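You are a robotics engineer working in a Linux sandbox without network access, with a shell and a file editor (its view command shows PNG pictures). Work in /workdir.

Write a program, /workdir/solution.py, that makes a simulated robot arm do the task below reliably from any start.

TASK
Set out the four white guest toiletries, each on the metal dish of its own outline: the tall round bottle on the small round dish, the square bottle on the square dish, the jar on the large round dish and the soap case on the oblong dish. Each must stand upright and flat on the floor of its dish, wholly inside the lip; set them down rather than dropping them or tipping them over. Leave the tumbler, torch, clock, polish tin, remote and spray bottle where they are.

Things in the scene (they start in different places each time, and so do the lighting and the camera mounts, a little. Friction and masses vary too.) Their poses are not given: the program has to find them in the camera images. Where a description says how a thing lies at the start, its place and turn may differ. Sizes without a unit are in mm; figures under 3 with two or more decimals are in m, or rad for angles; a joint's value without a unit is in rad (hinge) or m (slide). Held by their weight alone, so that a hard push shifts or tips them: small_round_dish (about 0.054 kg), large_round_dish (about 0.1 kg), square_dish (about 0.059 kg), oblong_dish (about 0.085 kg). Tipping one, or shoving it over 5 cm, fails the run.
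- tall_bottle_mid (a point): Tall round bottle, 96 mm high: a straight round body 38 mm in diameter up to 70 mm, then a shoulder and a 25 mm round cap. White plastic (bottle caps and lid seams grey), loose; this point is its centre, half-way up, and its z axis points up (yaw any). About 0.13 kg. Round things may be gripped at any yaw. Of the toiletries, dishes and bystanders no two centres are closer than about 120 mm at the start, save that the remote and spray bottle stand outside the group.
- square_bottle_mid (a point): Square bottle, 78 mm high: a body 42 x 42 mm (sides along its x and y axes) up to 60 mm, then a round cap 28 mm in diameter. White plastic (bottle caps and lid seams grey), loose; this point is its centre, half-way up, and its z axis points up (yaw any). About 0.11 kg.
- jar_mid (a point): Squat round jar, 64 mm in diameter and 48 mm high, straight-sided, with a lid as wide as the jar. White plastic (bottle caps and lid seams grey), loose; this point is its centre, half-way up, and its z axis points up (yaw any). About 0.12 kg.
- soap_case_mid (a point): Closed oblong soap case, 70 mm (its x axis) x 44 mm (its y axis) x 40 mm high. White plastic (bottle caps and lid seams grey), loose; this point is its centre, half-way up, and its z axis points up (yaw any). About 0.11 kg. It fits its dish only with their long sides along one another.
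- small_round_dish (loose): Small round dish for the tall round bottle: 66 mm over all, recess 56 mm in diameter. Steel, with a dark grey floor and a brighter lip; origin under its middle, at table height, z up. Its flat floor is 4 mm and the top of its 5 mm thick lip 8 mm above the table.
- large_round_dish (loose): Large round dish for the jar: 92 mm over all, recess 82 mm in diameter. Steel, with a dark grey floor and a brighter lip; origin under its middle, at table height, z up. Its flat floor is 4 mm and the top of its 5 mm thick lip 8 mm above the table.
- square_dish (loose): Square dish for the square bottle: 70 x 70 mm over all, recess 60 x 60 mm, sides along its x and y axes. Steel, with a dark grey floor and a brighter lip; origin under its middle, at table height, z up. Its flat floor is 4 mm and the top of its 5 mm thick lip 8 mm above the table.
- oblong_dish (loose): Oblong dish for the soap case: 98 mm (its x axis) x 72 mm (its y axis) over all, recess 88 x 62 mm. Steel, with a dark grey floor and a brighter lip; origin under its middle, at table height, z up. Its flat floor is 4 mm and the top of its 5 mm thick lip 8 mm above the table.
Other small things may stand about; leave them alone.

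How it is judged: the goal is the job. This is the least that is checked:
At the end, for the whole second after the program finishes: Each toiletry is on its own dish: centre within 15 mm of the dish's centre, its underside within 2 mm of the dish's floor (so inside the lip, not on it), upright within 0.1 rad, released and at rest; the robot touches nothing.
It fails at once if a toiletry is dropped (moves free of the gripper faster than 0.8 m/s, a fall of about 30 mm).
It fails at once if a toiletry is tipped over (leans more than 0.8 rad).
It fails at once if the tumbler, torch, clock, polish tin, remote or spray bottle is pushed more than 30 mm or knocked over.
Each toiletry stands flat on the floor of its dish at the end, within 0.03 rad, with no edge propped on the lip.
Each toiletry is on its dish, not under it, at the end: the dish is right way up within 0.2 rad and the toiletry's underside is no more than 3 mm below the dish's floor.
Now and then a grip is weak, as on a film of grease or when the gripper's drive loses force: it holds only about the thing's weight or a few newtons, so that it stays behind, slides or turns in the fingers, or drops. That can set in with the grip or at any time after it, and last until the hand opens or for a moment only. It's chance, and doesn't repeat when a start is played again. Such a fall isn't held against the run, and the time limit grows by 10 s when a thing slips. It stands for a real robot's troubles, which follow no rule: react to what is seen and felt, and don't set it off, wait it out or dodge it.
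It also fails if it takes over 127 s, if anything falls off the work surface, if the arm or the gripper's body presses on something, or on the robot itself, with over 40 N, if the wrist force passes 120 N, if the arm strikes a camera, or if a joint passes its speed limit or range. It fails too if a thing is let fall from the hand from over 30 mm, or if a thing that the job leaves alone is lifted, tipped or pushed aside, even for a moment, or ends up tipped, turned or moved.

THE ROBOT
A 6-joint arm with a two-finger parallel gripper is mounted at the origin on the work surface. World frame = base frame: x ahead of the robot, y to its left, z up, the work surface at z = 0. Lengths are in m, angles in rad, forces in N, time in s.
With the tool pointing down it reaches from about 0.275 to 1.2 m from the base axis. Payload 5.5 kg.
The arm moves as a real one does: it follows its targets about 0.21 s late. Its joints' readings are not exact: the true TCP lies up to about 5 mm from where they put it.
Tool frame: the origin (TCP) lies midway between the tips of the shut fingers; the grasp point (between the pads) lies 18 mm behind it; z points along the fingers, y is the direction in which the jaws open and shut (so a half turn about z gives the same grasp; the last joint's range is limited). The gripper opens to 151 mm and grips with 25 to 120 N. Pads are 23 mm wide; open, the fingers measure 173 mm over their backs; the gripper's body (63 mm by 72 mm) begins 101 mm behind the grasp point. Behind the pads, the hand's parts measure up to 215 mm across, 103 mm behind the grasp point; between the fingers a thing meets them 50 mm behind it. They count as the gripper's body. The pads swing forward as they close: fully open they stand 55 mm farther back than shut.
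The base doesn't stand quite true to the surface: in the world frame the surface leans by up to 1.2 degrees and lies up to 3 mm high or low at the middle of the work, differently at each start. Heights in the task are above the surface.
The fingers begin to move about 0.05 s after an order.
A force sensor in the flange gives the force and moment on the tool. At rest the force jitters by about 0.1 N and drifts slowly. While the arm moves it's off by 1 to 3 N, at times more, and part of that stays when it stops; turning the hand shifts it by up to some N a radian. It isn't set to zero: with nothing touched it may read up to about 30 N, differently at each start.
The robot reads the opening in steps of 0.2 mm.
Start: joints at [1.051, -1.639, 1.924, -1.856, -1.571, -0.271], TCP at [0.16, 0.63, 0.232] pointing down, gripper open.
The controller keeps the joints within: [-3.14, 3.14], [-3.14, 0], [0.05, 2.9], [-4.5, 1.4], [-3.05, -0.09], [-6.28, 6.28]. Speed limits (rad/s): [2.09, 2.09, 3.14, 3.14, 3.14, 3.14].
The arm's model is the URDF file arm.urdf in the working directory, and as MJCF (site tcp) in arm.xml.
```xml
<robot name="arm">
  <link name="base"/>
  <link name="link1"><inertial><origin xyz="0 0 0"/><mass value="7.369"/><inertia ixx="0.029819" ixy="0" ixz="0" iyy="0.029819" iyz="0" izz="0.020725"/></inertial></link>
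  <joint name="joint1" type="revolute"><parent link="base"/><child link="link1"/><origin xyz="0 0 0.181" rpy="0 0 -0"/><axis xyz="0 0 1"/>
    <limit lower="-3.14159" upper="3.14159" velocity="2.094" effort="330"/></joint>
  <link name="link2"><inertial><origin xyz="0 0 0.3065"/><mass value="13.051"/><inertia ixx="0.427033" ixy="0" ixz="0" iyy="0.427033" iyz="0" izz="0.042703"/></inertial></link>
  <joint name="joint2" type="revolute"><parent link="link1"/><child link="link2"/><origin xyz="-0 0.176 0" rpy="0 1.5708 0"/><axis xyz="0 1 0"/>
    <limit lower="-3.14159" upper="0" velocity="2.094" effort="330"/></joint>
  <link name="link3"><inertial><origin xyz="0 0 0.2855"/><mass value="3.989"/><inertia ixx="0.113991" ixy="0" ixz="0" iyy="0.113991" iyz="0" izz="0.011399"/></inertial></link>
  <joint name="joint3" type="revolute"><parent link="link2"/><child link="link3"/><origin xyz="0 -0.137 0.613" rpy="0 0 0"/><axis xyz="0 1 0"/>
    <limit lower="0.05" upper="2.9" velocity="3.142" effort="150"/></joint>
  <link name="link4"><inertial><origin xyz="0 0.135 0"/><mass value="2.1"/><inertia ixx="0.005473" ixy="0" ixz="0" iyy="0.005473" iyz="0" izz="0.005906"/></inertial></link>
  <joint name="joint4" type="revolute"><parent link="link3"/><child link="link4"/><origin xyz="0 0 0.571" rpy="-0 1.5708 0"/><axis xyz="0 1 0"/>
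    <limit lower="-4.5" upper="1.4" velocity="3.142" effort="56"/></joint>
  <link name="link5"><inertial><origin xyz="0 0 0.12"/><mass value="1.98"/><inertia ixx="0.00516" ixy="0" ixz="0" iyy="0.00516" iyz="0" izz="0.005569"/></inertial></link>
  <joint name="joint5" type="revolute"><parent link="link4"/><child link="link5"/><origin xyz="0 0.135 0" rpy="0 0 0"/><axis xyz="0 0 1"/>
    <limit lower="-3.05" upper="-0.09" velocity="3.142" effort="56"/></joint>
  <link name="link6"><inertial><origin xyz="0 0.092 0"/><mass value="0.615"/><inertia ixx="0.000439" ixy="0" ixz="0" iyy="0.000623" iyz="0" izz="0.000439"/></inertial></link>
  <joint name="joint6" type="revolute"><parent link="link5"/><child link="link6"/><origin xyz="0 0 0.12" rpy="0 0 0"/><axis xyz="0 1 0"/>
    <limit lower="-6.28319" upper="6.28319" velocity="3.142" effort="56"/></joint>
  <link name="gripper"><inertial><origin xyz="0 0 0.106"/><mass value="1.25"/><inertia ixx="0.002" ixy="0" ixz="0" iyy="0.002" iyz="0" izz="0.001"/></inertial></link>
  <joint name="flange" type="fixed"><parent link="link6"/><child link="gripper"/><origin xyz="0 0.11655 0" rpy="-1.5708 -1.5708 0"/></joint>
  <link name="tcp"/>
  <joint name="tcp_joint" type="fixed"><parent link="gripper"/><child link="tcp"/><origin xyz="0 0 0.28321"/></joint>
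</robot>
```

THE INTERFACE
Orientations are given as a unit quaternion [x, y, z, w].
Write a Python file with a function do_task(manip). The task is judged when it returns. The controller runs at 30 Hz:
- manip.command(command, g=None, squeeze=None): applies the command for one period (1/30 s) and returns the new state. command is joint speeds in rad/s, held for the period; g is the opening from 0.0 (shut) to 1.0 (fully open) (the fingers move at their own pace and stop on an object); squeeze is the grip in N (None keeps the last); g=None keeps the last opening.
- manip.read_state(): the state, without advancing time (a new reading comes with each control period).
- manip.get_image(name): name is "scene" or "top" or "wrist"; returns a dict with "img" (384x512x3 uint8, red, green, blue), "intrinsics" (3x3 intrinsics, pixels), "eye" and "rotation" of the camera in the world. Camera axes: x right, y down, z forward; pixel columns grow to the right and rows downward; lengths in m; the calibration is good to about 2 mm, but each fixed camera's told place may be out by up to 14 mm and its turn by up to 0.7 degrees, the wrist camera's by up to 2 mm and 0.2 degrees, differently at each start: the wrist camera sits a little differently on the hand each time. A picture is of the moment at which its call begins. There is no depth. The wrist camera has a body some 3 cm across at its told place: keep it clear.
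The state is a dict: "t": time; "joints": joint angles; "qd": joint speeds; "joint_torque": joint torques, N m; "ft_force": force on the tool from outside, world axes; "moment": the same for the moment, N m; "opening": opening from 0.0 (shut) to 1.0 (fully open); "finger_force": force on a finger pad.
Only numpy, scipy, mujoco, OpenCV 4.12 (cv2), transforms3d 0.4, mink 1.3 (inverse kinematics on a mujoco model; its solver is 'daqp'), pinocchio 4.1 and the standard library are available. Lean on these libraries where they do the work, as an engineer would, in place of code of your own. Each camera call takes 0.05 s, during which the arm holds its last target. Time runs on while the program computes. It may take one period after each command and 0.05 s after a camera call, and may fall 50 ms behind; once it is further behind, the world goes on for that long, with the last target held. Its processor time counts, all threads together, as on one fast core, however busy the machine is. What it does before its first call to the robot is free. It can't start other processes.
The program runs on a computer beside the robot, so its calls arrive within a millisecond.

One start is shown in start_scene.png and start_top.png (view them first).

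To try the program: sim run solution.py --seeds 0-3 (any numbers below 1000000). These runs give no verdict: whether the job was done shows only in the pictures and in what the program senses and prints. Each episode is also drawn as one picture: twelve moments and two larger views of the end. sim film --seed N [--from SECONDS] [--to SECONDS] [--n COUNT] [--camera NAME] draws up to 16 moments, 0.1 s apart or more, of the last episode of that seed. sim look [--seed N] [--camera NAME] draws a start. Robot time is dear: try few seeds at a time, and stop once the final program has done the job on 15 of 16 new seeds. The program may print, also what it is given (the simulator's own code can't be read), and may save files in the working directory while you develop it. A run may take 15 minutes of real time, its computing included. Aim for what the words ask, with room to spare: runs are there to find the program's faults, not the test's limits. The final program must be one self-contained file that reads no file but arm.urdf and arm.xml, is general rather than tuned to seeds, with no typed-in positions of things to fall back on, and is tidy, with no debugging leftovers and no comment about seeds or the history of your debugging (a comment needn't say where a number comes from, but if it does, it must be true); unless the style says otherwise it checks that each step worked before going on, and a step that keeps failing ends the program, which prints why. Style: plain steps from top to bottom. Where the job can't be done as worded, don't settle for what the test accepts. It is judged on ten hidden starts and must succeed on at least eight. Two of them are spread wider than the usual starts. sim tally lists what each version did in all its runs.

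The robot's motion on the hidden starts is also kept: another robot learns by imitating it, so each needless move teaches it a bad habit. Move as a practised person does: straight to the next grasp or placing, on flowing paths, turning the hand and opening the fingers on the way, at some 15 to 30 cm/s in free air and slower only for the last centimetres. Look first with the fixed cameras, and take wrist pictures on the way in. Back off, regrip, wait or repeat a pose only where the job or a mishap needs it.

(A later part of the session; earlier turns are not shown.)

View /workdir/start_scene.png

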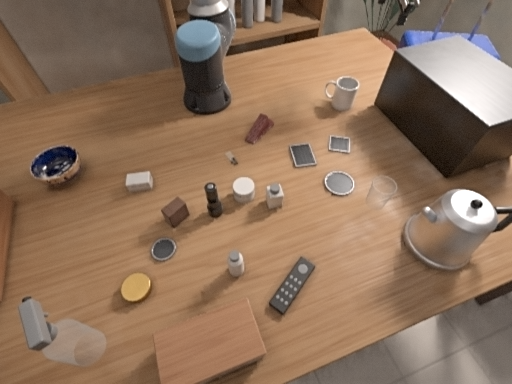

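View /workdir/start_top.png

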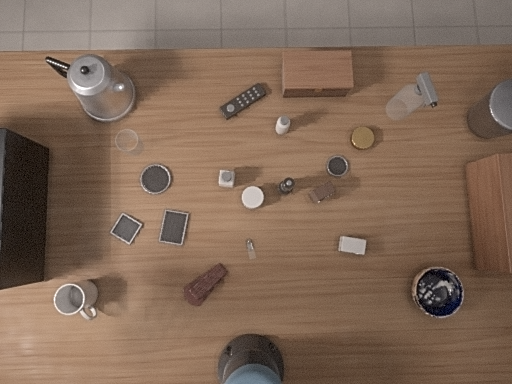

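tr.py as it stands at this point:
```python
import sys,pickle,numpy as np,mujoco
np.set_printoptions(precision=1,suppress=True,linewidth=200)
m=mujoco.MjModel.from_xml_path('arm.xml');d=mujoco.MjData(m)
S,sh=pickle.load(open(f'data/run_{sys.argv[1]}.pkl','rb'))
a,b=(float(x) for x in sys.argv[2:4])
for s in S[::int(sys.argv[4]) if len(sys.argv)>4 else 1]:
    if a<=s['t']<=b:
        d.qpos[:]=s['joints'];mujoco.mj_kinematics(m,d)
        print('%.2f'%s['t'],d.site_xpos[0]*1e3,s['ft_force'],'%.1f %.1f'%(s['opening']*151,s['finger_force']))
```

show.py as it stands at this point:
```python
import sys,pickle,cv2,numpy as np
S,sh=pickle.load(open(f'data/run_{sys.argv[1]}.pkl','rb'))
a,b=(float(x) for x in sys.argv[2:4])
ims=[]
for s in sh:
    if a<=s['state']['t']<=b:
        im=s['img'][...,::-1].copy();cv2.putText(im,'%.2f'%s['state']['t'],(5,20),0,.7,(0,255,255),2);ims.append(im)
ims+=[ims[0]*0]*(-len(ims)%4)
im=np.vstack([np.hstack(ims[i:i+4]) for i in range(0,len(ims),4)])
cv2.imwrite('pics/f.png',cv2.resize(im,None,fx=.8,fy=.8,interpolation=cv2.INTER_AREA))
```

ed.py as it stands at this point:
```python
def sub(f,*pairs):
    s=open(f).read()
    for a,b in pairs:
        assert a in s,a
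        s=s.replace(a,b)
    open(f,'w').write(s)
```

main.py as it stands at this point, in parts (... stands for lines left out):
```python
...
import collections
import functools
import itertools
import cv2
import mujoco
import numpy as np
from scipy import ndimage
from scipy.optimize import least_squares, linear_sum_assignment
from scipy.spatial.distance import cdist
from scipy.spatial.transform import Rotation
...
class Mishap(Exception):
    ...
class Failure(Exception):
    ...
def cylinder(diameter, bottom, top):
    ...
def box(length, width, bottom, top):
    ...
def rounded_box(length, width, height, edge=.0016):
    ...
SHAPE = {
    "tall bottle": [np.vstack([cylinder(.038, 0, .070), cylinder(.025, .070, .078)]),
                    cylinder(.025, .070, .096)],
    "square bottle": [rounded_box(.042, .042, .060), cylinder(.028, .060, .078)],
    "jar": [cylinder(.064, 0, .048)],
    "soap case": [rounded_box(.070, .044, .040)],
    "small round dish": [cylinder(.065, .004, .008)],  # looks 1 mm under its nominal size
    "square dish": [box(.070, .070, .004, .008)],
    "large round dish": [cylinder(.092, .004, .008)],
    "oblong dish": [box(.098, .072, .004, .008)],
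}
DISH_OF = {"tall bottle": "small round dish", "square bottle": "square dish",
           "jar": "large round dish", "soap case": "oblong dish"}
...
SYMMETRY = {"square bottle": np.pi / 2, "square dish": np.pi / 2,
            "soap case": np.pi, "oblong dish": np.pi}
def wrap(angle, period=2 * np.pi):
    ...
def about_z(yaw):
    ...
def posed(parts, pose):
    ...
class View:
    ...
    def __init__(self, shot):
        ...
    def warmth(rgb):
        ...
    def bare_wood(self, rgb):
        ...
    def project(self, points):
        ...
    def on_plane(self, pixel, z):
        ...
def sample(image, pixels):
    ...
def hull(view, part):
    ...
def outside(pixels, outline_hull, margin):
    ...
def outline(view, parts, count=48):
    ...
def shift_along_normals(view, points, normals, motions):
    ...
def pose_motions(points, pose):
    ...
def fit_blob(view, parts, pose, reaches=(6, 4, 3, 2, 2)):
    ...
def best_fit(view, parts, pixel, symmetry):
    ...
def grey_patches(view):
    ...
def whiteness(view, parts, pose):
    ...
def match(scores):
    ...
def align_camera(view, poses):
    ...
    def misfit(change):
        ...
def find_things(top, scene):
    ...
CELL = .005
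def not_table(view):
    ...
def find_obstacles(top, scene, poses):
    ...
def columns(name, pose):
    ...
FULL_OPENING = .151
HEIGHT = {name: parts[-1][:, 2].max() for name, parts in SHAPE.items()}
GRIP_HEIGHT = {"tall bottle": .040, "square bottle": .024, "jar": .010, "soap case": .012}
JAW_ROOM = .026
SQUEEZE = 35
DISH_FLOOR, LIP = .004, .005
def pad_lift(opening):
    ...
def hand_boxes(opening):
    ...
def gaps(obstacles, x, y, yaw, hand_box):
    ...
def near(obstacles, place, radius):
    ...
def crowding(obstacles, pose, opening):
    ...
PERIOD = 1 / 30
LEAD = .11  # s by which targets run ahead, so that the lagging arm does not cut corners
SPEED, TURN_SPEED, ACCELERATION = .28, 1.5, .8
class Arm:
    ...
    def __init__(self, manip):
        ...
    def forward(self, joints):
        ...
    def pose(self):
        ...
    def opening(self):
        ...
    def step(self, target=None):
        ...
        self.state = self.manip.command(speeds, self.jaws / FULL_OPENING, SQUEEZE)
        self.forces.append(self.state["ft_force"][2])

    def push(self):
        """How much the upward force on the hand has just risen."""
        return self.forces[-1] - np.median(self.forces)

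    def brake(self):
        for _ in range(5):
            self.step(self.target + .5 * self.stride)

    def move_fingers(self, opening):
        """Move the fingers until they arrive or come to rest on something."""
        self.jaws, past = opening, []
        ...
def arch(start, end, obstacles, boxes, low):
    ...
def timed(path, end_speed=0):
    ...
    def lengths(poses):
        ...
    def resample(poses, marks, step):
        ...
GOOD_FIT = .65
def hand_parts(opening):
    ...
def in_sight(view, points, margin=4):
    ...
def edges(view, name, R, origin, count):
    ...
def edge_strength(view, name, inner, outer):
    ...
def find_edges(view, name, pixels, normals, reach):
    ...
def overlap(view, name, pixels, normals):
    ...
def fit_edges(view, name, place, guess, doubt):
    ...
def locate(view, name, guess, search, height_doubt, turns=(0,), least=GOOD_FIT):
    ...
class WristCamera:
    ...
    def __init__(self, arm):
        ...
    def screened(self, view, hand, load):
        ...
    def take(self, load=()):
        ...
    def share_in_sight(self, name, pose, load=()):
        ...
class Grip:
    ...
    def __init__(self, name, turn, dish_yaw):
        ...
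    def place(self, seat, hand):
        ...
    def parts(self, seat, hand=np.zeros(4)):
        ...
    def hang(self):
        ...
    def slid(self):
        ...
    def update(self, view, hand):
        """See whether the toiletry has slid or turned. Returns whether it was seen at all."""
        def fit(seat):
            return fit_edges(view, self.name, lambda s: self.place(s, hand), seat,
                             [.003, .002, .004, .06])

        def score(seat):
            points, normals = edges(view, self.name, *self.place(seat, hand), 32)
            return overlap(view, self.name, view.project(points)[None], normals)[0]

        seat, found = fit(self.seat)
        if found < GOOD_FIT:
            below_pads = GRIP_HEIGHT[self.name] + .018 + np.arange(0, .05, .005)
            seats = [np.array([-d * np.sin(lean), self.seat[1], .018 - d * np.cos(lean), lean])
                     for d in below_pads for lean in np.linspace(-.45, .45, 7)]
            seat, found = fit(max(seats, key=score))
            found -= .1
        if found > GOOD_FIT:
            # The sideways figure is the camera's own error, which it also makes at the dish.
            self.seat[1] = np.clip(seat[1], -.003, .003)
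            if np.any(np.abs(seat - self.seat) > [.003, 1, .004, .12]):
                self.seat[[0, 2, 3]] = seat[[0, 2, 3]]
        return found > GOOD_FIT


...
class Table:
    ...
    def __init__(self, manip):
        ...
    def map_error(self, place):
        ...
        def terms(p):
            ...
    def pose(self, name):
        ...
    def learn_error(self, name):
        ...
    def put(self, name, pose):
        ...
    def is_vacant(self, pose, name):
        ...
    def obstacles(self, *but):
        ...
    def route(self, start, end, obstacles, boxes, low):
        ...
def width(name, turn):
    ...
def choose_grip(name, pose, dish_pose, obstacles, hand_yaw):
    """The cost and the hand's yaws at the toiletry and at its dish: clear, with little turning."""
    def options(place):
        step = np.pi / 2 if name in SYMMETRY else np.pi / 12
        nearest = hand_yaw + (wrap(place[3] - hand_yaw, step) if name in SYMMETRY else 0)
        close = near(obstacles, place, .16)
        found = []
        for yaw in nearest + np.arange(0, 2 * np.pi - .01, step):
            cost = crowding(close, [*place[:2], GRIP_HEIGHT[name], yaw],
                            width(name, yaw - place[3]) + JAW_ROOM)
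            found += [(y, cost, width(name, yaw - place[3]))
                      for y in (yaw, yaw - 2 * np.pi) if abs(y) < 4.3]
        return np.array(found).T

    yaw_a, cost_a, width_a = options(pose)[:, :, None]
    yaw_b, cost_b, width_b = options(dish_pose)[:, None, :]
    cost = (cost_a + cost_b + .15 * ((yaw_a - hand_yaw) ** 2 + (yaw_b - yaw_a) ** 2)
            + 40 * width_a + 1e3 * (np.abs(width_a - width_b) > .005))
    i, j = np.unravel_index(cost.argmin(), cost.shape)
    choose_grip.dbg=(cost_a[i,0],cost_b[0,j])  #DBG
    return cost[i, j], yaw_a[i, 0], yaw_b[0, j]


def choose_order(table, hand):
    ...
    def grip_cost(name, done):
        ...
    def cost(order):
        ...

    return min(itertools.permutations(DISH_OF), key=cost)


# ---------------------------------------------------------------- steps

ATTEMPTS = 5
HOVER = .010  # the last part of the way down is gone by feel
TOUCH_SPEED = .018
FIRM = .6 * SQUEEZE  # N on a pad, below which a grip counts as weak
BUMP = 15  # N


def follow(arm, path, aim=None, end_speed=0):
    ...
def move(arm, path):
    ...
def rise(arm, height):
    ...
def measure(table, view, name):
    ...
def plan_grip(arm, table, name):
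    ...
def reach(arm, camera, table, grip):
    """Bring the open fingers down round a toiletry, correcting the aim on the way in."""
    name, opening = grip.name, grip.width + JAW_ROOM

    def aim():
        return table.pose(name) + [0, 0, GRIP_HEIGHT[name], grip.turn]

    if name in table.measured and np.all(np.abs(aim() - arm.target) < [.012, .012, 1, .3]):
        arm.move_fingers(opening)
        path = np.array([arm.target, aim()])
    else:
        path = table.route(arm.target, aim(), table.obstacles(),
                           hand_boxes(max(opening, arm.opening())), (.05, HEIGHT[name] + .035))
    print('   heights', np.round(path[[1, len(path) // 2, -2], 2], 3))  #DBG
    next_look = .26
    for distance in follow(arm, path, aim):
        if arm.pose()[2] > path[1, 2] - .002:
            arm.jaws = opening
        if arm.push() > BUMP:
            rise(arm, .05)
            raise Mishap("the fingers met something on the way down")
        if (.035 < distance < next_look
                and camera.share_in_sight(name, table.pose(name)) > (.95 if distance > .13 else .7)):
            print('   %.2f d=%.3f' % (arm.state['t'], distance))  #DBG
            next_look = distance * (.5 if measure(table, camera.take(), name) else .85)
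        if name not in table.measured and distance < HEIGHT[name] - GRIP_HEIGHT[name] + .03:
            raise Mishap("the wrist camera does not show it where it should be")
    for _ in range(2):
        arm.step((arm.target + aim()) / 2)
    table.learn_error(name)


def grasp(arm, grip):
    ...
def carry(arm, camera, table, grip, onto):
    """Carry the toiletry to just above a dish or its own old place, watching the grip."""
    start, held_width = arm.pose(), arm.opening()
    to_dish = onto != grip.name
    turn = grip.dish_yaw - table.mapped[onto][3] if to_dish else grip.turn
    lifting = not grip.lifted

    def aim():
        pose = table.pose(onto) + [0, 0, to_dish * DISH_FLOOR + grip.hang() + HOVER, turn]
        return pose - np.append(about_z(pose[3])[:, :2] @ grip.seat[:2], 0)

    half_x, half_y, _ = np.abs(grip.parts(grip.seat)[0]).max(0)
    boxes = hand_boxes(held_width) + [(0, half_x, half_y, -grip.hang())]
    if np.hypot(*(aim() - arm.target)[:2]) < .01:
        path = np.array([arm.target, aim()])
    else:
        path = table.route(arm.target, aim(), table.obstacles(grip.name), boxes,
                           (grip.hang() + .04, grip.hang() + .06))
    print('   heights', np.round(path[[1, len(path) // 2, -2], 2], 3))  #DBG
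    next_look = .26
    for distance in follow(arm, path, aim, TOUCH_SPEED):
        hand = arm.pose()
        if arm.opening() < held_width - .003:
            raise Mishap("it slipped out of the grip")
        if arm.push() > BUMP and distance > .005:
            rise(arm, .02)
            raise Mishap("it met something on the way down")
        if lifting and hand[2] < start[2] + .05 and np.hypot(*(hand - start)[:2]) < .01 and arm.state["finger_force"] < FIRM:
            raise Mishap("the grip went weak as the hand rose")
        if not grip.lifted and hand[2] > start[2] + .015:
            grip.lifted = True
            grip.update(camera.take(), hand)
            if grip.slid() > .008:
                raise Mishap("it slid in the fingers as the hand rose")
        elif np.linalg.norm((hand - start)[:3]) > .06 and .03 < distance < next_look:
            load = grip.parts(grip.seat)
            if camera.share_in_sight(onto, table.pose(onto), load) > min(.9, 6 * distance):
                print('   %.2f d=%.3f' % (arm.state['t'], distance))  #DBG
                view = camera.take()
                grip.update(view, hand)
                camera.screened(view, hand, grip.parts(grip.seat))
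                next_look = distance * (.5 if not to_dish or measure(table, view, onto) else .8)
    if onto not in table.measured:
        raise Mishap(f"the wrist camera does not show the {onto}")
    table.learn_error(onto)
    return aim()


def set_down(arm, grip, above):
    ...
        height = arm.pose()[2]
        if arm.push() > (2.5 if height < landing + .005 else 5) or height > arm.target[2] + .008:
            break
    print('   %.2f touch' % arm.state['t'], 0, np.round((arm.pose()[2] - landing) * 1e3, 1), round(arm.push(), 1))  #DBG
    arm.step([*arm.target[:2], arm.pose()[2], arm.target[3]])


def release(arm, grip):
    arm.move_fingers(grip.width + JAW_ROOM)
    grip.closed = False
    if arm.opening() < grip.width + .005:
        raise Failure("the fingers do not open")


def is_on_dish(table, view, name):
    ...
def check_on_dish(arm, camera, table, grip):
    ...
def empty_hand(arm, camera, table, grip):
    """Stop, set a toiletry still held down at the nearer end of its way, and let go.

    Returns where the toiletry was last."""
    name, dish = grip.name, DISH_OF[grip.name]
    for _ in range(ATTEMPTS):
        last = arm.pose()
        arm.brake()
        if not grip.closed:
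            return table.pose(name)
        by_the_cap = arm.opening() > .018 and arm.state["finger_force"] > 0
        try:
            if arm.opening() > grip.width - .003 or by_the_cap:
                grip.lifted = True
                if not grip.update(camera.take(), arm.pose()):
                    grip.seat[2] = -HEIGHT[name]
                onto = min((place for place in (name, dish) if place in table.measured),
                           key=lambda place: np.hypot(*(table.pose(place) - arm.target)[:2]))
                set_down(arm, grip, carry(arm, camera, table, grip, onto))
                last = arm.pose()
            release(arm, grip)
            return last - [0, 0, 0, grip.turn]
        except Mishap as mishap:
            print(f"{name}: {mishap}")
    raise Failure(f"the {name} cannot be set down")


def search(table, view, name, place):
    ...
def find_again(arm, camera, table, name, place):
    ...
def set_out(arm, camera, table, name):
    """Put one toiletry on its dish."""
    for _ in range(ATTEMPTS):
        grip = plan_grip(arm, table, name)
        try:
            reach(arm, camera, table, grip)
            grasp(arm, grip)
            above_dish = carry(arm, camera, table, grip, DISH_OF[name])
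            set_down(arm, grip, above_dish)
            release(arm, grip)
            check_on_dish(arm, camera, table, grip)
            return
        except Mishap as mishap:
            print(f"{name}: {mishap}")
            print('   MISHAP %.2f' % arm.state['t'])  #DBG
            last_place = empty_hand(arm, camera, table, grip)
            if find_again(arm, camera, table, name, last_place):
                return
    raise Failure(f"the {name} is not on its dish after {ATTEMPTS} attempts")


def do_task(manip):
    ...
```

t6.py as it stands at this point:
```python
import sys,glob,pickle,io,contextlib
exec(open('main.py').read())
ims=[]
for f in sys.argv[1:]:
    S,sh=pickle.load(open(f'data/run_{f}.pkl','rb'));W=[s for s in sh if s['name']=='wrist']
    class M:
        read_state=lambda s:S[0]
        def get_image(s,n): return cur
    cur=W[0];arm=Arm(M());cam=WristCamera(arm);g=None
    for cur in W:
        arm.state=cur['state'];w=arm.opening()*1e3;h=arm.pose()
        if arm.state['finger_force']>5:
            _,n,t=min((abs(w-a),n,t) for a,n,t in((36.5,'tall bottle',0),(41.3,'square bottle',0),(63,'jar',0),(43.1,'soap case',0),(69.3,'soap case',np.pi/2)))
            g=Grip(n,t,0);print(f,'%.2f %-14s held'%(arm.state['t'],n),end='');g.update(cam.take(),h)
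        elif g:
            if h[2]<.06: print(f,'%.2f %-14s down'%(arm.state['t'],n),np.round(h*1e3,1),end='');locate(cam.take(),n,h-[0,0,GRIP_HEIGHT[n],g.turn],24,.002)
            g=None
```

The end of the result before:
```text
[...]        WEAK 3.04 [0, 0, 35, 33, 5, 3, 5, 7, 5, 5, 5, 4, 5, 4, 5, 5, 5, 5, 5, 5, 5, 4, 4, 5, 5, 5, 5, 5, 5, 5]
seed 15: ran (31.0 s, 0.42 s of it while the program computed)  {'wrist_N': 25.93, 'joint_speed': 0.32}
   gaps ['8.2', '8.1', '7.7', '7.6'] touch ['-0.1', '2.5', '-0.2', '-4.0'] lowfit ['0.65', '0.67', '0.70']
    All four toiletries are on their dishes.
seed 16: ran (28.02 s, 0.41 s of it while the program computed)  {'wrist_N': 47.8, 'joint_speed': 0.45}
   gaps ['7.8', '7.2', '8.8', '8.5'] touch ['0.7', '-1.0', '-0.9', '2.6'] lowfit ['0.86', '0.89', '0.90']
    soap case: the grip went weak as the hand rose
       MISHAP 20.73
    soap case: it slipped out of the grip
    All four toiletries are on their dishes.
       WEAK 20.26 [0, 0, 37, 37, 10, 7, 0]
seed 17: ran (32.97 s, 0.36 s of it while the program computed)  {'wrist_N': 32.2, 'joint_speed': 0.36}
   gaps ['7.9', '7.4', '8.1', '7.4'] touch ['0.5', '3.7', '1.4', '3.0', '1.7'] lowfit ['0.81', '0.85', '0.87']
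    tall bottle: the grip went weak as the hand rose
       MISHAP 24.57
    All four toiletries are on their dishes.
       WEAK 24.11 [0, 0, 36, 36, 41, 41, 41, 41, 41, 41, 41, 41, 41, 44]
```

```bash
cd /workdir; for s in 14 16 17; do grep -B4 -A12 MISHAP data/log_$s.txt; echo; done; python tr.py s14 3.3 8.3 2; echo; python tr.py s16 20.5 22.6;echo; python tr.py s17 24.4 26.8 2; python show.py s14 3 8.6; cp pics/f.png pics/g.png; python show.py s16 20.5 23.5; python -c "
import cv2,numpy as np;cv2.imwrite('pics/f.png',np.vstack([cv2.imread('pics/g.png'),cv2.imread('pics/f.png')]))"
```

View /workdir/pics/f.png

```text
          fit [304.0, 291.1, -2.7, -26.8] 0.94 of 1.00
       3.31 grip 36.4 35.3
       heights [0.078 0.164 0.099]
    tall bottle: the grip went weak as the hand rose
       MISHAP 3.51
          fit [2.8, -1.1, -42.2, -25.2] 0.23 of 0.72
          fit [-0.8, -0.8, -65.3, -1.9] 0.97 of 0.78
       heights [0.073 0.073 0.077]
    tall bottle: it slipped out of the grip
          fit [0.6, -1.7, -68.5, 24.6] 0.82 of 0.61
       heights [0.073 0.073 0.073]
       7.01 touch 0 -37.9 -0.1
          fit [302.3, 291.8, -2.7, -26.8] 0.96 of 1.00
    tall bottle [0.   0.11] [0.54 0.27] [302.0, 292.0, -3.0, -27.0] [542.0, -165.0, -1.0, 23.0]
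       heights [0.037 0.037 0.025]
       8.36 grip 36.4 35.3
       heights [0.078 0.164 0.099]

          fit [573.5, -270.8, 4.9, 847.8] 0.96 of 1.00
       20.52 grip 43.1 37.4
       heights [0.056 0.14  0.075]
    soap case: the grip went weak as the hand rose
       MISHAP 20.73
          fit [-1.5, -0.3, -15.3, 62.8] 0.96 of 0.58
       heights [0.027 0.027 0.056]
    soap case: it slipped out of the grip
          fit [573.2, -264.1, 5.2, 844.6] 0.97 of 0.99
    soap case [0. 0.] [3.99 3.83] [573.0, -264.0, 5.0, 845.0] [443.0, -48.0, 3.0, 687.0]
       heights [0.017 0.017 0.041]
       22.62 grip 42.9 37.5
       heights [0.056 0.14  0.075]
          fit [0.6, -0.2, -11.3, -6.6] 0.96 of 0.59
       23.41 d=0.219
          fit [0.2, -0.4, -11.7, -4.5] 0.96 of 0.59
          fit [444.7, -39.3, -1.2, 681.1] 1.00 of 0.89

          fit [461.3, -46.7, 4.8, 3.5] 0.97 of 1.00
       24.38 grip 36.0 36.2
       heights [0.081 0.222 0.103]
    tall bottle: the grip went weak as the hand rose
       MISHAP 24.57
          fit [0.3, -0.1, -43.1, -0.9] 0.99 of 0.69
       heights [0.055 0.055 0.084]
       25.86 touch 0 3.0 25.3
          fit [462.0, -48.1, 2.6, 3.6] 0.97 of 1.00
    tall bottle [0. 0.] [1.47 1.73] [462.0, -48.0, 3.0, 4.0] [393.0, 273.0, 4.0, 140.0]
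       heights [0.043 0.043 0.048]
       26.88 grip 36.2 36.3
       heights [0.081 0.222 0.151]
          fit [0.4, 0.0, -40.4, -8.4] 0.99 of 0.68
       28.49 d=0.185
          fit [0.2, -0.0, -41.3, -9.2] 0.97 of 0.68
          fit [395.0, 272.4, 5.9, 139.6] 1.00 of 1.00

3.31 [304.5 291.3  37.8] [0.9 2.6 7.1] 36.4 35.3
3.38 [304.5 291.3  37.9] [2.1 2.6 2.9] 36.4 35.0
3.44 [303.9 291.1  38.8] [ 2.6  3.1 -4. ] 36.4 33.3
3.51 [303.6 291.   42.7] [ 3.4  2.1 -4.1] 37.4 8.6
3.58 [303.7 291.   49.8] [ 2.4  2.7 -2.4] 37.4 4.9
3.64 [304.1 291.1  58.4] [ 1.6  3.5 -2.8] 37.4 3.5
3.76 [304.5 291.3  69.4] [2.6 2.1 2.8] 33.3 3.3
3.83 [304.6 291.5  72.7] [2.9 2.8 4.1] 29.1 4.5
3.89 [304.6 291.7  73.8] [2.  3.7 3.9] 27.6 4.6
3.96 [304.6 291.8  73.9] [2.9 2.1 4.8] 27.4 5.0
4.08 [304.7 292.1  73.7] [3.3 1.6 6.7] 27.4 6.8
4.14 [304.6 292.4  73.6] [3.6 1.7 5.6] 27.8 5.3
4.21 [304.3 292.6  73.3] [3.7 1.7 5.2] 28.5 4.6
4.28 [304.2 292.7  73. ] [3.5 1.9 5.4] 28.9 4.7
4.34 [304.1 292.8  72.4] [4.2 1.7 4.7] 29.7 4.6
4.41 [304.  292.9  71.5] [3.8 1.6 4.2] 30.7 4.6
4.47 [304.  292.9  70.5] [4.2 1.5 5. ] 31.9 4.6
4.54 [304.  292.9  69.4] [3.4 1.6 5.2] 33.1 4.6
4.61 [303.9 293.   68.3] [3.1 2.  3.3] 34.4 4.2
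4.67 [303.7 292.9  67. ] [3.3 1.8 2.1] 35.2 4.7
4.74 [303.7 292.9  65.7] [3.2 2.4 2.1] 36.0 4.6
4.81 [303.7 292.9  64.5] [3.1 2.9 0.3] 36.6 4.8
4.88 [303.5 292.9  63.2] [ 3.   2.7 -1.5] 37.0 4.3
4.94 [303.4 292.9  61.9] [ 3.2  2.5 -0.8] 37.2 4.7
5.01 [303.4 292.8  60.7] [ 2.6  2.  -0.1] 37.2 4.6
5.08 [303.4 292.8  59.5] [ 3.1  2.3 -0.8] 37.2 4.7
5.14 [303.4 292.8  58.3] [ 3.6  2.4 -0.6] 37.2 4.7
5.21 [303.4 292.8  57.1] [ 3.1  2.4 -0.4] 37.4 4.6
5.28 [303.4 292.8  55.9] [ 3.   2.1 -0.8] 37.4 4.6
5.34 [303.4 292.8  54.7] [ 3.2  1.8 -1.7] 37.4 4.6
5.41 [303.4 292.8  53.5] [ 2.9  1.7 -0.9] 37.4 4.6
5.47 [303.4 292.8  52.3] [ 2.9  1.1 -0.8] 37.4 4.6
5.54 [303.4 292.8  51.1] [ 3.4  1.1 -1.1] 37.4 4.6
5.61 [303.4 292.8  49.9] [ 3.6  1.6 -1.8] 37.4 4.6
5.67 [303.4 292.8  48.7] [ 3.2  2.1 -1.4] 37.4 4.6
5.74 [303.4 292.8  47.5] [ 3.7  2.  -1. ] 37.4 4.6
5.81 [303.4 292.8  46.3] [ 3.1  2.  -0.6] 37.4 4.6
5.88 [303.4 292.8  45.1] [ 3.1  2.2 -0.8] 37.4 4.5
5.94 [303.4 292.8  43.9] [ 2.9  1.7 -0.3] 37.4 4.4
6.01 [303.4 292.8  42.7] [3.1 1.3 0.2] 37.4 4.4
6.08 [303.4 292.8  41.5] [3.1 1.7 0.2] 37.4 4.4
6.14 [303.4 292.8  40.3] [ 2.9  1.8 -0.8] 37.4 4.5
6.21 [303.4 292.8  39.1] [ 3.4  2.5 -0.7] 37.4 4.6
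6.28 [303.4 292.8  37.9] [ 2.6  2.8 -0.3] 37.4 4.8
6.34 [303.4 292.8  36.7] [ 2.3  1.9 -0.3] 37.4 4.9
6.41 [303.4 292.8  35.5] [ 2.8  2.4 -0.3] 37.4 5.1
6.47 [303.4 292.8  34.3] [ 2.8  2.4 -0.5] 37.4 4.7
6.54 [303.4 292.8  33.1] [ 2.9  2.3 -0.8] 37.6 4.6
6.61 [303.4 292.8  31.9] [ 2.9  2.1 -0.3] 37.6 4.6
6.67 [303.4 292.8  30.7] [ 3.1  3.2 -0.1] 37.6 4.6
6.74 [303.4 292.8  29.5] [ 3.2  3.1 -0.4] 37.6 4.6
6.81 [303.4 292.8  28.3] [ 2.8  2.5 -1.1] 37.6 4.6
6.88 [303.4 292.8  27.1] [ 2.5  2.1 -0.9] 37.6 4.6
6.94 [303.4 292.8  25.9] [ 2.2  1.6 -0.7] 37.6 4.6
7.01 [303.4 292.8  24.7] [ 2.1  2.  -0.8] 37.6 4.6
7.08 [303.4 292.8  23.7] [ 2.4  1.9 -1.9] 37.6 4.6
7.14 [303.2 292.8  23.5] [ 2.1  2.1 -1.5] 43.9 0.0
7.21 [303.3 292.8  23.8] [ 2.4  1.7 -1.3] 54.5 0.0
7.33 [303.3 292.9  24.4] [ 2.6  2.4 -1.3] 63.4 0.0
7.39 [303.3 292.8  24.5] [ 2.5  2.1 -1.8] 63.4 0.0
7.46 [303.2 292.8  24.9] [ 2.5  2.3 -1.7] 63.4 0.0
7.53 [303.2 292.7  25.8] [ 2.1  2.4 -2.3] 63.4 0.0
7.59 [303.  292.6  27.4] [ 2.1  2.7 -2. ] 63.4 0.0
7.66 [302.9 292.4  29.5] [ 2.2  2.7 -2.5] 63.4 0.0
7.72 [302.8 292.3  31.6] [ 3.2  2.9 -2.5] 63.4 0.0
7.79 [302.7 292.2  33.4] [ 1.4  2.2 -1.1] 63.4 0.0
7.86 [302.6 292.1  34.9] [ 2.   2.7 -1.1] 63.4 0.0
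7.92 [302.5 292.   36.1] [ 2.8  3.2 -0.8] 63.4 0.0
7.99 [302.5 291.9  36.8] [ 3.7  3.2 -1.7] 63.4 0.0
8.06 [302.4 291.9  37.1] [ 3.2  2.8 -1.3] 63.4 0.0
8.12 [302.4 291.9  37.2] [ 2.9  3.3 -1. ] 61.8 0.0
8.19 [302.4 291.9  37.3] [ 3.4  3.  -1.4] 51.6 0.0
8.26 [302.4 291.8  37.3] [ 3.   3.  -1.2] 41.1 0.3

20.52 [ 573.8 -271.1   17.1] [4.9 6.6 6.3] 43.1 37.4
20.56 [ 573.9 -271.1   17.1] [4.8 6.6 6.6] 43.1 37.4
20.59 [ 573.8 -271.    17.2] [5.3 6.5 2.9] 43.1 36.9
20.62 [ 573.6 -270.8   17.4] [4.2 7.1 1.1] 43.1 36.9
20.66 [ 573.4 -270.7   18.2] [4.5 7.  0.8] 43.1 36.9
20.69 [ 573.3 -270.6   19.7] [4.7 7.3 1.9] 43.1 36.9
20.73 [ 573.2 -270.6   22. ] [5.  8.2 0.9] 43.7 15.3
20.76 [ 573.2 -270.6   25.1] [ 3.4  8.2 -0. ] 43.7 11.0
20.79 [ 573.3 -270.6   29. ] [4.3 7.9 1.4] 43.7 10.4
20.82 [ 573.4 -270.7   33.2] [3.4 6.8 2. ] 43.7 10.1
20.86 [ 573.5 -270.8   37.3] [5.  6.7 1.9] 43.7 9.7
20.89 [ 573.7 -270.9   41.1] [5.3 6.8 2.4] 43.7 9.1
20.98 [ 573.8 -271.    48. ] [5.  7.1 2.9] 43.7 6.8
21.01 [ 573.8 -271.    49.8] [4.2 6.6 3.7] 43.7 5.0
21.04 [ 573.8 -271.    50.9] [3.6 6.8 3.9] 40.0 0.0
21.07 [ 573.9 -271.1   51.3] [3.8 7.4 4.2] 31.5 0.0
21.11 [ 573.9 -271.1   50.8] [3.7 7.7 3.3] 23.0 0.0
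21.14 [ 573.9 -271.    49.7] [3.7 7.6 3.2] 14.4 0.0
21.18 [ 573.8 -271.    48.4] [3.3 7.9 3.4] 5.7 0.0
21.21 [ 573.9 -271.1   47.2] [ 0.  10.4 18.6] 0.8 6.5
21.24 [ 574.7 -271.8   47.1] [-2.7 13.3 47.9] 0.2 21.7
21.27 [ 575.3 -272.3   47. ] [-3.4 14.3 52.6] 1.8 24.4
21.31 [ 575.8 -272.7   46.7] [ 2.   8.4 51.2] 6.1 24.1
21.34 [ 576.4 -273.3   46.6] [ 4.2  7.2 49.9] 11.4 23.3
21.38 [ 576.7 -273.6   46.3] [ 4.3  6.2 48.3] 16.9 22.5
21.41 [ 576.9 -273.7   46.1] [ 5.8  5.4 44.1] 22.2 20.5
21.44 [ 576.9 -273.7   45.7] [ 8.2  4.1 36.7] 27.6 17.1
21.48 [ 576.8 -273.6   45.3] [ 8.8  3.1 29.8] 33.1 13.6
21.51 [ 576.4 -273.3   44.7] [ 7.7  3.5 23.4] 38.4 10.4
21.54 [ 575.8 -272.8   43.9] [ 4.3  6.1 22.9] 44.1 9.9
21.57 [ 575.2 -272.3   43.2] [ 3.4  8.2 11.9] 49.4 4.4
21.61 [ 574.6 -271.7   42.4] [4.1 8.6 2.7] 54.7 0.1
21.64 [ 574.  -271.2   41.7] [4.1 7.7 2.8] 60.0 0.0
21.68 [ 573.8 -271.    41.3] [4.  7.7 3.1] 65.5 0.0
21.71 [ 573.7 -270.9   41.1] [4.  7.3 3.1] 69.3 0.0
21.79 [ 573.6 -270.9   41. ] [4.2 7.5 3. ] 69.9 0.0
21.82 [ 573.6 -270.9   41. ] [4.  7.4 3.3] 69.9 0.0
21.86 [ 573.7 -270.8   40.9] [3.9 7.8 3.4] 69.9 0.0
21.89 [ 573.7 -270.7   40.6] [3.8 7.5 3.8] 69.9 0.0
21.93 [ 573.8 -270.6   39.9] [4.5 7.5 4. ] 69.9 0.0
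21.96 [ 573.8 -270.3   38.6] [3.4 6.7 4.3] 69.9 0.0
21.99 [ 573.8 -269.8   36.7] [3.1 6.5 3.7] 69.9 0.0
22.02 [ 573.8 -269.1   34.3] [3.7 6.6 2.9] 69.9 0.0
22.06 [ 573.7 -268.4   31.7] [3.2 6.9 2.4] 69.9 0.0
22.09 [ 573.6 -267.6   29. ] [4.  7.4 2.8] 69.9 0.0
22.12 [ 573.4 -266.8   26.5] [3.7 7.5 3. ] 69.9 0.0
22.16 [ 573.3 -266.1   24.2] [4.6 7.7 2.9] 69.9 0.0
22.19 [ 573.2 -265.5   22.3] [3.4 8.  2.7] 69.9 0.0
22.23 [ 573.2 -265.    20.7] [4.3 7.5 3.1] 69.9 0.0
22.26 [ 573.1 -264.6   19.5] [3.6 7.4 2.9] 69.9 0.0
22.29 [ 573.1 -264.4   18.7] [4.2 7.7 2.6] 69.9 0.0
22.32 [ 573.1 -264.3   18.1] [4.2 7.2 2.3] 69.9 0.0
22.36 [ 573.1 -264.2   17.8] [4.  7.  1.9] 69.9 0.0
22.39 [ 573.1 -264.1   17.6] [3.9 6.3 1.9] 68.5 0.0
22.43 [ 573.1 -264.1   17.5] [3.8 6.6 1.7] 63.6 0.0
22.46 [ 573.2 -264.1   17.4] [3.8 6.6 1.9] 58.3 0.0
22.49 [ 573.2 -264.1   17.3] [3.6 6.5 1.8] 53.1 0.0
22.52 [ 573.2 -264.1   17.3] [4.1 6.6 1.7] 47.8 0.0
22.56 [ 573.2 -264.1   17.3] [-3.8 11.6 25.7] 43.1 31.8
22.59 [ 573.5 -264.3   17.5] [3.5 6.5 5.5] 42.9 37.6

24.41 [461.7 -46.9  45.2] [3.6 0.6 5.5] 36.0 36.1
24.48 [461.4 -46.8  45.5] [ 5.  -0.1 -4. ] 36.0 35.5
24.54 [461.  -46.5  47.8] [ 4.7  0.6 -4.2] 36.0 35.6
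24.61 [461.  -46.5  53.3] [ 5.4  0.  -3. ] 37.2 9.2
24.68 [461.2 -46.6  61.5] [ 5.9  0.2 -2.7] 35.6 40.6
24.74 [461.6 -46.8  69.5] [ 5.8  2.5 -1.9] 35.6 40.6
24.86 [461.7 -46.8  78.3] [ 5.8  0.5 -1.5] 35.6 40.6
24.93 [461.8 -46.8  79.8] [ 5.8  1.3 -1.5] 35.6 40.7
24.99 [461.7 -46.8  77.8] [ 5.8  0.6 -2.4] 35.6 40.7
25.06 [461.6 -46.8  73.1] [ 5.4  1.7 -2.3] 35.6 40.7
25.12 [461.5 -46.7  67.4] [ 6.1  0.7 -2.3] 35.6 40.7
25.19 [461.3 -46.7  62.3] [ 5.8  1.  -2.5] 35.6 40.7
25.26 [461.1 -46.6  58.5] [ 6.8  0.5 -2.8] 35.6 40.7
25.32 [461.1 -46.6  56.4] [ 5.7  0.7 -3.1] 35.6 40.7
25.39 [461.1 -46.6  55.3] [ 4.6  1.  -3.1] 35.6 40.7
25.46 [461.2 -46.6  54.4] [ 6.1  0.9 -2.5] 35.6 40.7
25.52 [461.2 -46.6  53.3] [ 6.1  1.  -3. ] 35.6 40.7
25.59 [461.2 -46.6  52.3] [ 5.4  1.2 -2.4] 35.6 40.7
25.66 [461.2 -46.6  51.1] [ 5.5  1.3 -2.9] 35.6 40.7
25.73 [461.2 -46.6  50. ] [ 4.6  0.3 -2.5] 35.6 40.7
25.79 [461.2 -46.6  48.8] [ 4.9  1.  -3.4] 35.6 40.7
25.86 [461.4 -46.8  47.9] [-2.9  3.1 22.4] 35.6 43.4
25.93 [462.3 -47.3  47.8] [-4.3  4.1 32.8] 35.6 44.6
25.99 [461.9 -47.   47.3] [ 4.5  0.7 -2. ] 42.1 0.0
26.06 [461.3 -46.7  47.1] [ 5.2  0.9 -1.7] 52.6 0.0
26.12 [461.3 -46.7  47.4] [ 5.4  0.4 -2.2] 62.4 0.0
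26.24 [461.3 -46.7  47.7] [ 5.2  0.7 -1.8] 63.2 0.0
26.31 [461.4 -46.8  47.5] [ 5.2  0.6 -1.5] 63.2 0.0
26.38 [461.6 -47.1  46.5] [ 6.   0.5 -1.5] 63.2 0.0
26.44 [461.7 -47.5  45. ] [ 5.1  1.6 -1.8] 63.2 0.0
26.51 [461.8 -47.7  43.8] [ 5.1  1.2 -2.3] 63.2 0.0
26.57 [461.9 -47.9  43.2] [ 5.8  1.  -2. ] 63.2 0.0
26.64 [461.9 -48.   42.9] [ 5.6  0.7 -1.7] 61.8 0.0
26.71 [461.9 -48.   42.8] [ 5.8  0.7 -1.9] 51.6 0.0
26.77 [462.  -48.   42.7] [ 5.7  0.8 -1.7] 41.1 0.0
```

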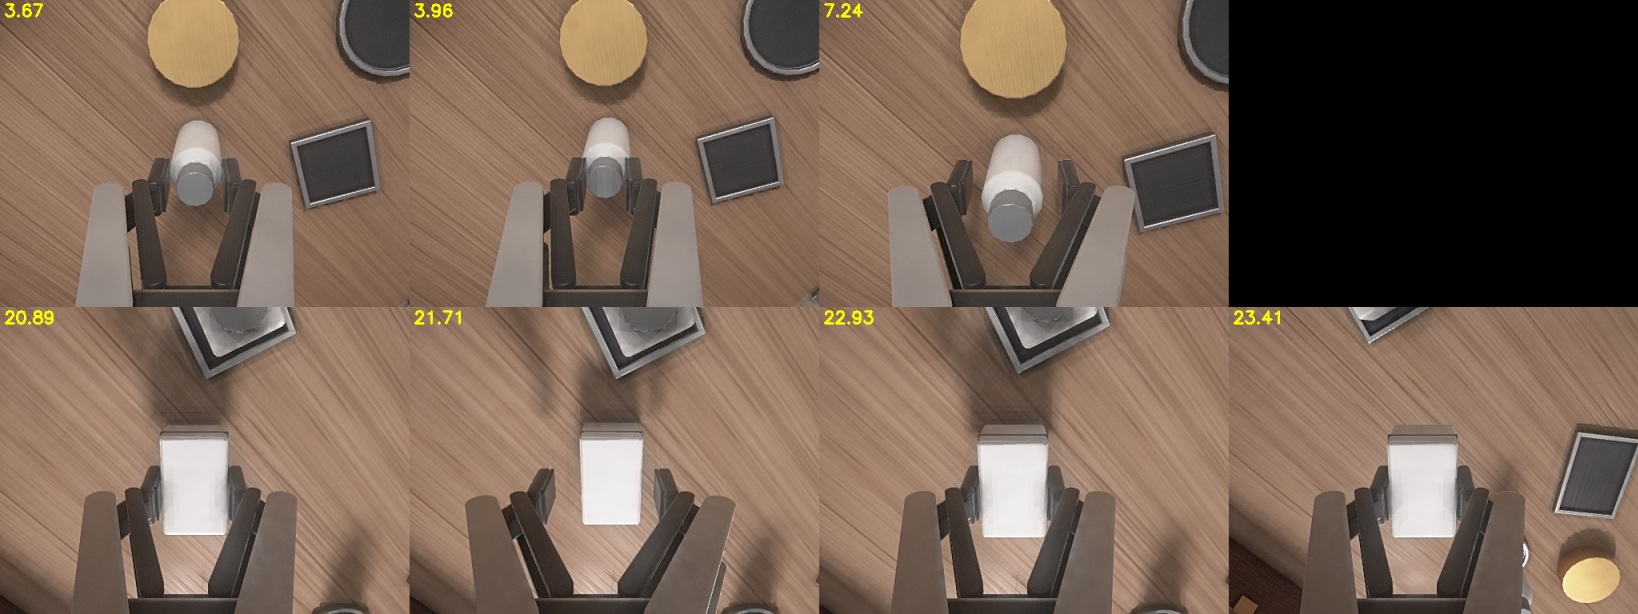

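```bash
cd /workdir; python - <<'E'
from ed import sub
s=open('main.py').read()
a=s.index('def carry');b=s.index('def release')
s=s[:a]+'''def check_lift(arm, camera, grip, risen):
    """Feel the grip as the hand rises, and look once to see that the toiletry has come along."""
    if not grip.lifted and risen > .012:
        grip.lifted = True
        hand = arm.pose()
        grip.update(camera.take(), hand)
    if arm.state["finger_force"] < FIRM or grip.slid() > .008:
        arm.halt()
        raise Mishap("the grip went weak as the hand rose")


def carry(arm, camera, table, grip, onto):
    """Carry the toiletry to just above a dish or its own old place, watching the grip.

    Returns the pose of the hand at which the toiletry should land."""
    start, held_width = arm.pose(), arm.opening()
    to_dish, lifting = onto != grip.name, not grip.lifted
    turn = grip.dish_yaw - table.mapped[onto][3] if to_dish else grip.turn

    def landing():
        pose = table.pose(onto) + [0, 0, to_dish * DISH_FLOOR + grip.hang(), turn]
        return pose - np.append(about_z(pose[3])[:, :2] @ grip.seat[:2], 0)

    def aim():
        return landing() + [0, 0, HOVER, 0]

    if np.hypot(*(aim() - start)[:2]) > .012 or lifting:
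        half_x, half_y, _ = np.abs(grip.parts(grip.seat)[0]).max(0)
        boxes = hand_boxes(held_width) + [(0, half_x, half_y, -grip.hang())]
        path = table.route(arm.target, aim(), table.obstacles(grip.name), boxes,
                           (grip.hang() + .04, grip.hang() + .06))
    elif start[2] > aim()[2] + .005:
        path = np.array([arm.target, aim()])
    else:
        return landing()
    print('   heights', np.round(path[[1, len(path) // 2, -2], 2], 3))  #DBG

    next_look = FIRST_LOOK
    for distance in follow(arm, path, aim, TOUCH_SPEED):
        hand = arm.pose()
        if arm.opening() < held_width - .003:
            raise Mishap("it slipped out of the grip")
        if arm.push() > BUMP and distance > .005:
            rise(arm, .02)
            raise Mishap("it met something on the way down")
        if lifting and np.hypot(*(hand - start)[:2]) < .004 and arm.stride[2] > 0:
            check_lift(arm, camera, grip, hand[2] - start[2])
        elif .03 < distance < next_look:
            share = camera.share_in_sight(onto, table.pose(onto), grip.parts(grip.seat))
            if share > min(.9, 6 * distance):
                print('   %.2f d=%.3f' % (arm.state['t'], distance))  #DBG
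                view = camera.take()
                grip.update(view, hand)
                camera.screened(view, hand, grip.parts(grip.seat))
                next_look = distance * (.5 if not to_dish or measure(table, view, onto) else .8)
    if onto not in table.measured:
        raise Mishap(f"the wrist camera does not show the {onto}")
    table.learn_error(onto)
    return landing()


def set_down(arm, landing):
    """Lower slowly until the force sensor feels the toiletry land.

    A weak grip gives way before that can be felt, so with one the hand goes less deep."""
    height = arm.pose()[2]
    while height > landing[2] - (.012 if arm.state["finger_force"] > FIRM else .004):
        arm.step(arm.target + .3 * (landing - arm.target) * [1, 1, 0, 1]
                 - [0, 0, TOUCH_SPEED * PERIOD, 0])
        height = arm.pose()[2]
        if arm.push() > (2.5 if height < landing[2] + .005 else 5):
            break
    print('   %.2f touch' % arm.state['t'], 0, np.round((arm.pose()[2] - landing[2]) * 1e3, 1), round(arm.push(), 1))  #DBG
    arm.halt()


'''+s[b:]
open('main.py','w').write(s)
sub('main.py',('set_down(arm, grip, carry','set_down(arm, carry'),('above_dish = carry','landing = carry'),('set_down(arm, grip, above_dish)','set_down(arm, landing)'),
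('next_look = .26','next_look = FIRST_LOOK'),('HOVER = .010','FIRST_LOOK = .26  # distance from the goal within which wrist pictures are taken\nHOVER = .010'),
('''    def brake(self):
''','''    def halt(self):
        """End a slow rise or descent at the height reached."""
        self.step([*self.target[:2], self.pose()[2], self.target[3]])
        self.stride = np.zeros(4)

    def brake(self):
        """Come to rest gently from any motion."""
'''),
('''    cost = (cost_a + cost_b + .15 * ((yaw_a - hand_yaw) ** 2 + (yaw_b - yaw_a) ** 2)
            + 40''','''    turning = sum(.15 * np.abs(turn) + .1 * turn ** 2 for turn in (yaw_a - hand_yaw, yaw_b - yaw_a))
    cost = (cost_a + cost_b + turning
            + 40'''),
('''        try:
            if arm.opening() > grip.width - .003 or by_the_cap:
                grip.lifted = True
                if not grip.update(camera.take(), arm.pose()):
                    grip.seat[2] = -HEIGHT[name]
''','''        try:
            if arm.opening() > grip.width - .003 or by_the_cap:
                grip.lifted = True
                grip.update(camera.take(), arm.pose())
'''),
('''turned. Returns whether it was seen at all."""''','turned."""'),('''        return found > GOOD_FIT
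''',''))
E
cat > plot.py <<'E'
import sys,pickle,numpy as np,mujoco,cv2
m=mujoco.MjModel.from_xml_path('arm.xml');d=mujoco.MjData(m);out=[]
for f in sys.argv[1:]:
    S,sh=pickle.load(open(f'data/run_{f}.pkl','rb'));P=[]
    for s in S: d.qpos[:]=s['joints'];mujoco.mj_kinematics(m,d);P.append(d.site_xpos[0].copy())
    P=np.array(P);t=np.array([s['t'] for s in S]);v=np.r_[0,np.linalg.norm(np.diff(P,axis=0),axis=1)/np.diff(t)]
    im=np.full((400,1900,3),255,'u1')
    for k in (1,2,3): cv2.line(im,(0,399-100*k),(1900,399-100*k),(220,220,220))
    for y,c in((v,(0,0,200)),(P[:,2],(200,0,0)),([s['opening']*.151 for s in S],(0,150,0)),([.2+.04*(s['joints'][0]-s['joints'][5]) for s in S],(150,150,150))):
        cv2.polylines(im,[np.int32(np.c_[t*60,399-np.array(y)*1000])],False,c,1,cv2.LINE_AA)
    out.append(im)
cv2.imwrite('pics/f.png',np.vstack(out))
E
python plot.py s10 s12 s15; sim tally
```

View /workdir/pics/f.png

```text
version 1, grab.py: 12 runs, on seeds 0-11; peak wrist force 0 N, highest fall 0 mm, largest shift of a thing to be left alone 0 mm
version 2, dev.py: 1 runs, on seeds 9; peak wrist force 2 N, highest fall 0 mm, largest shift of a thing to be left alone 0 mm
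version 3, dev.py: 2 runs, on seeds 0-1; peak wrist force 27 N, highest fall 0 mm, largest shift of a thing to be left alone 0 mm
version 4, dev.py: 3 runs, on seeds 2-4; peak wrist force 28 N, highest fall 0 mm, largest shift of a thing to be left alone 0 mm
version 5, dev.py: 6 runs, on seeds 4-9; peak wrist force 29 N, highest fall 0 mm, largest shift of a thing to be left alone 0 mm
version 6, dev.py: 2 runs, on seeds 7-8; peak wrist force 24 N, highest fall 122 mm, largest shift of a thing to be left alone 0 mm
version 7, dev.py: 2 runs, on seeds 7-8; peak wrist force 50 N, highest fall 67 mm, largest shift of a thing to be left alone 0 mm
version 8, dev.py: 8 runs, on seeds 10-17; peak wrist force 48 N, highest fall 2 mm, largest shift of a thing to be left alone 0 mm
The program as it stands hasn't run.
```

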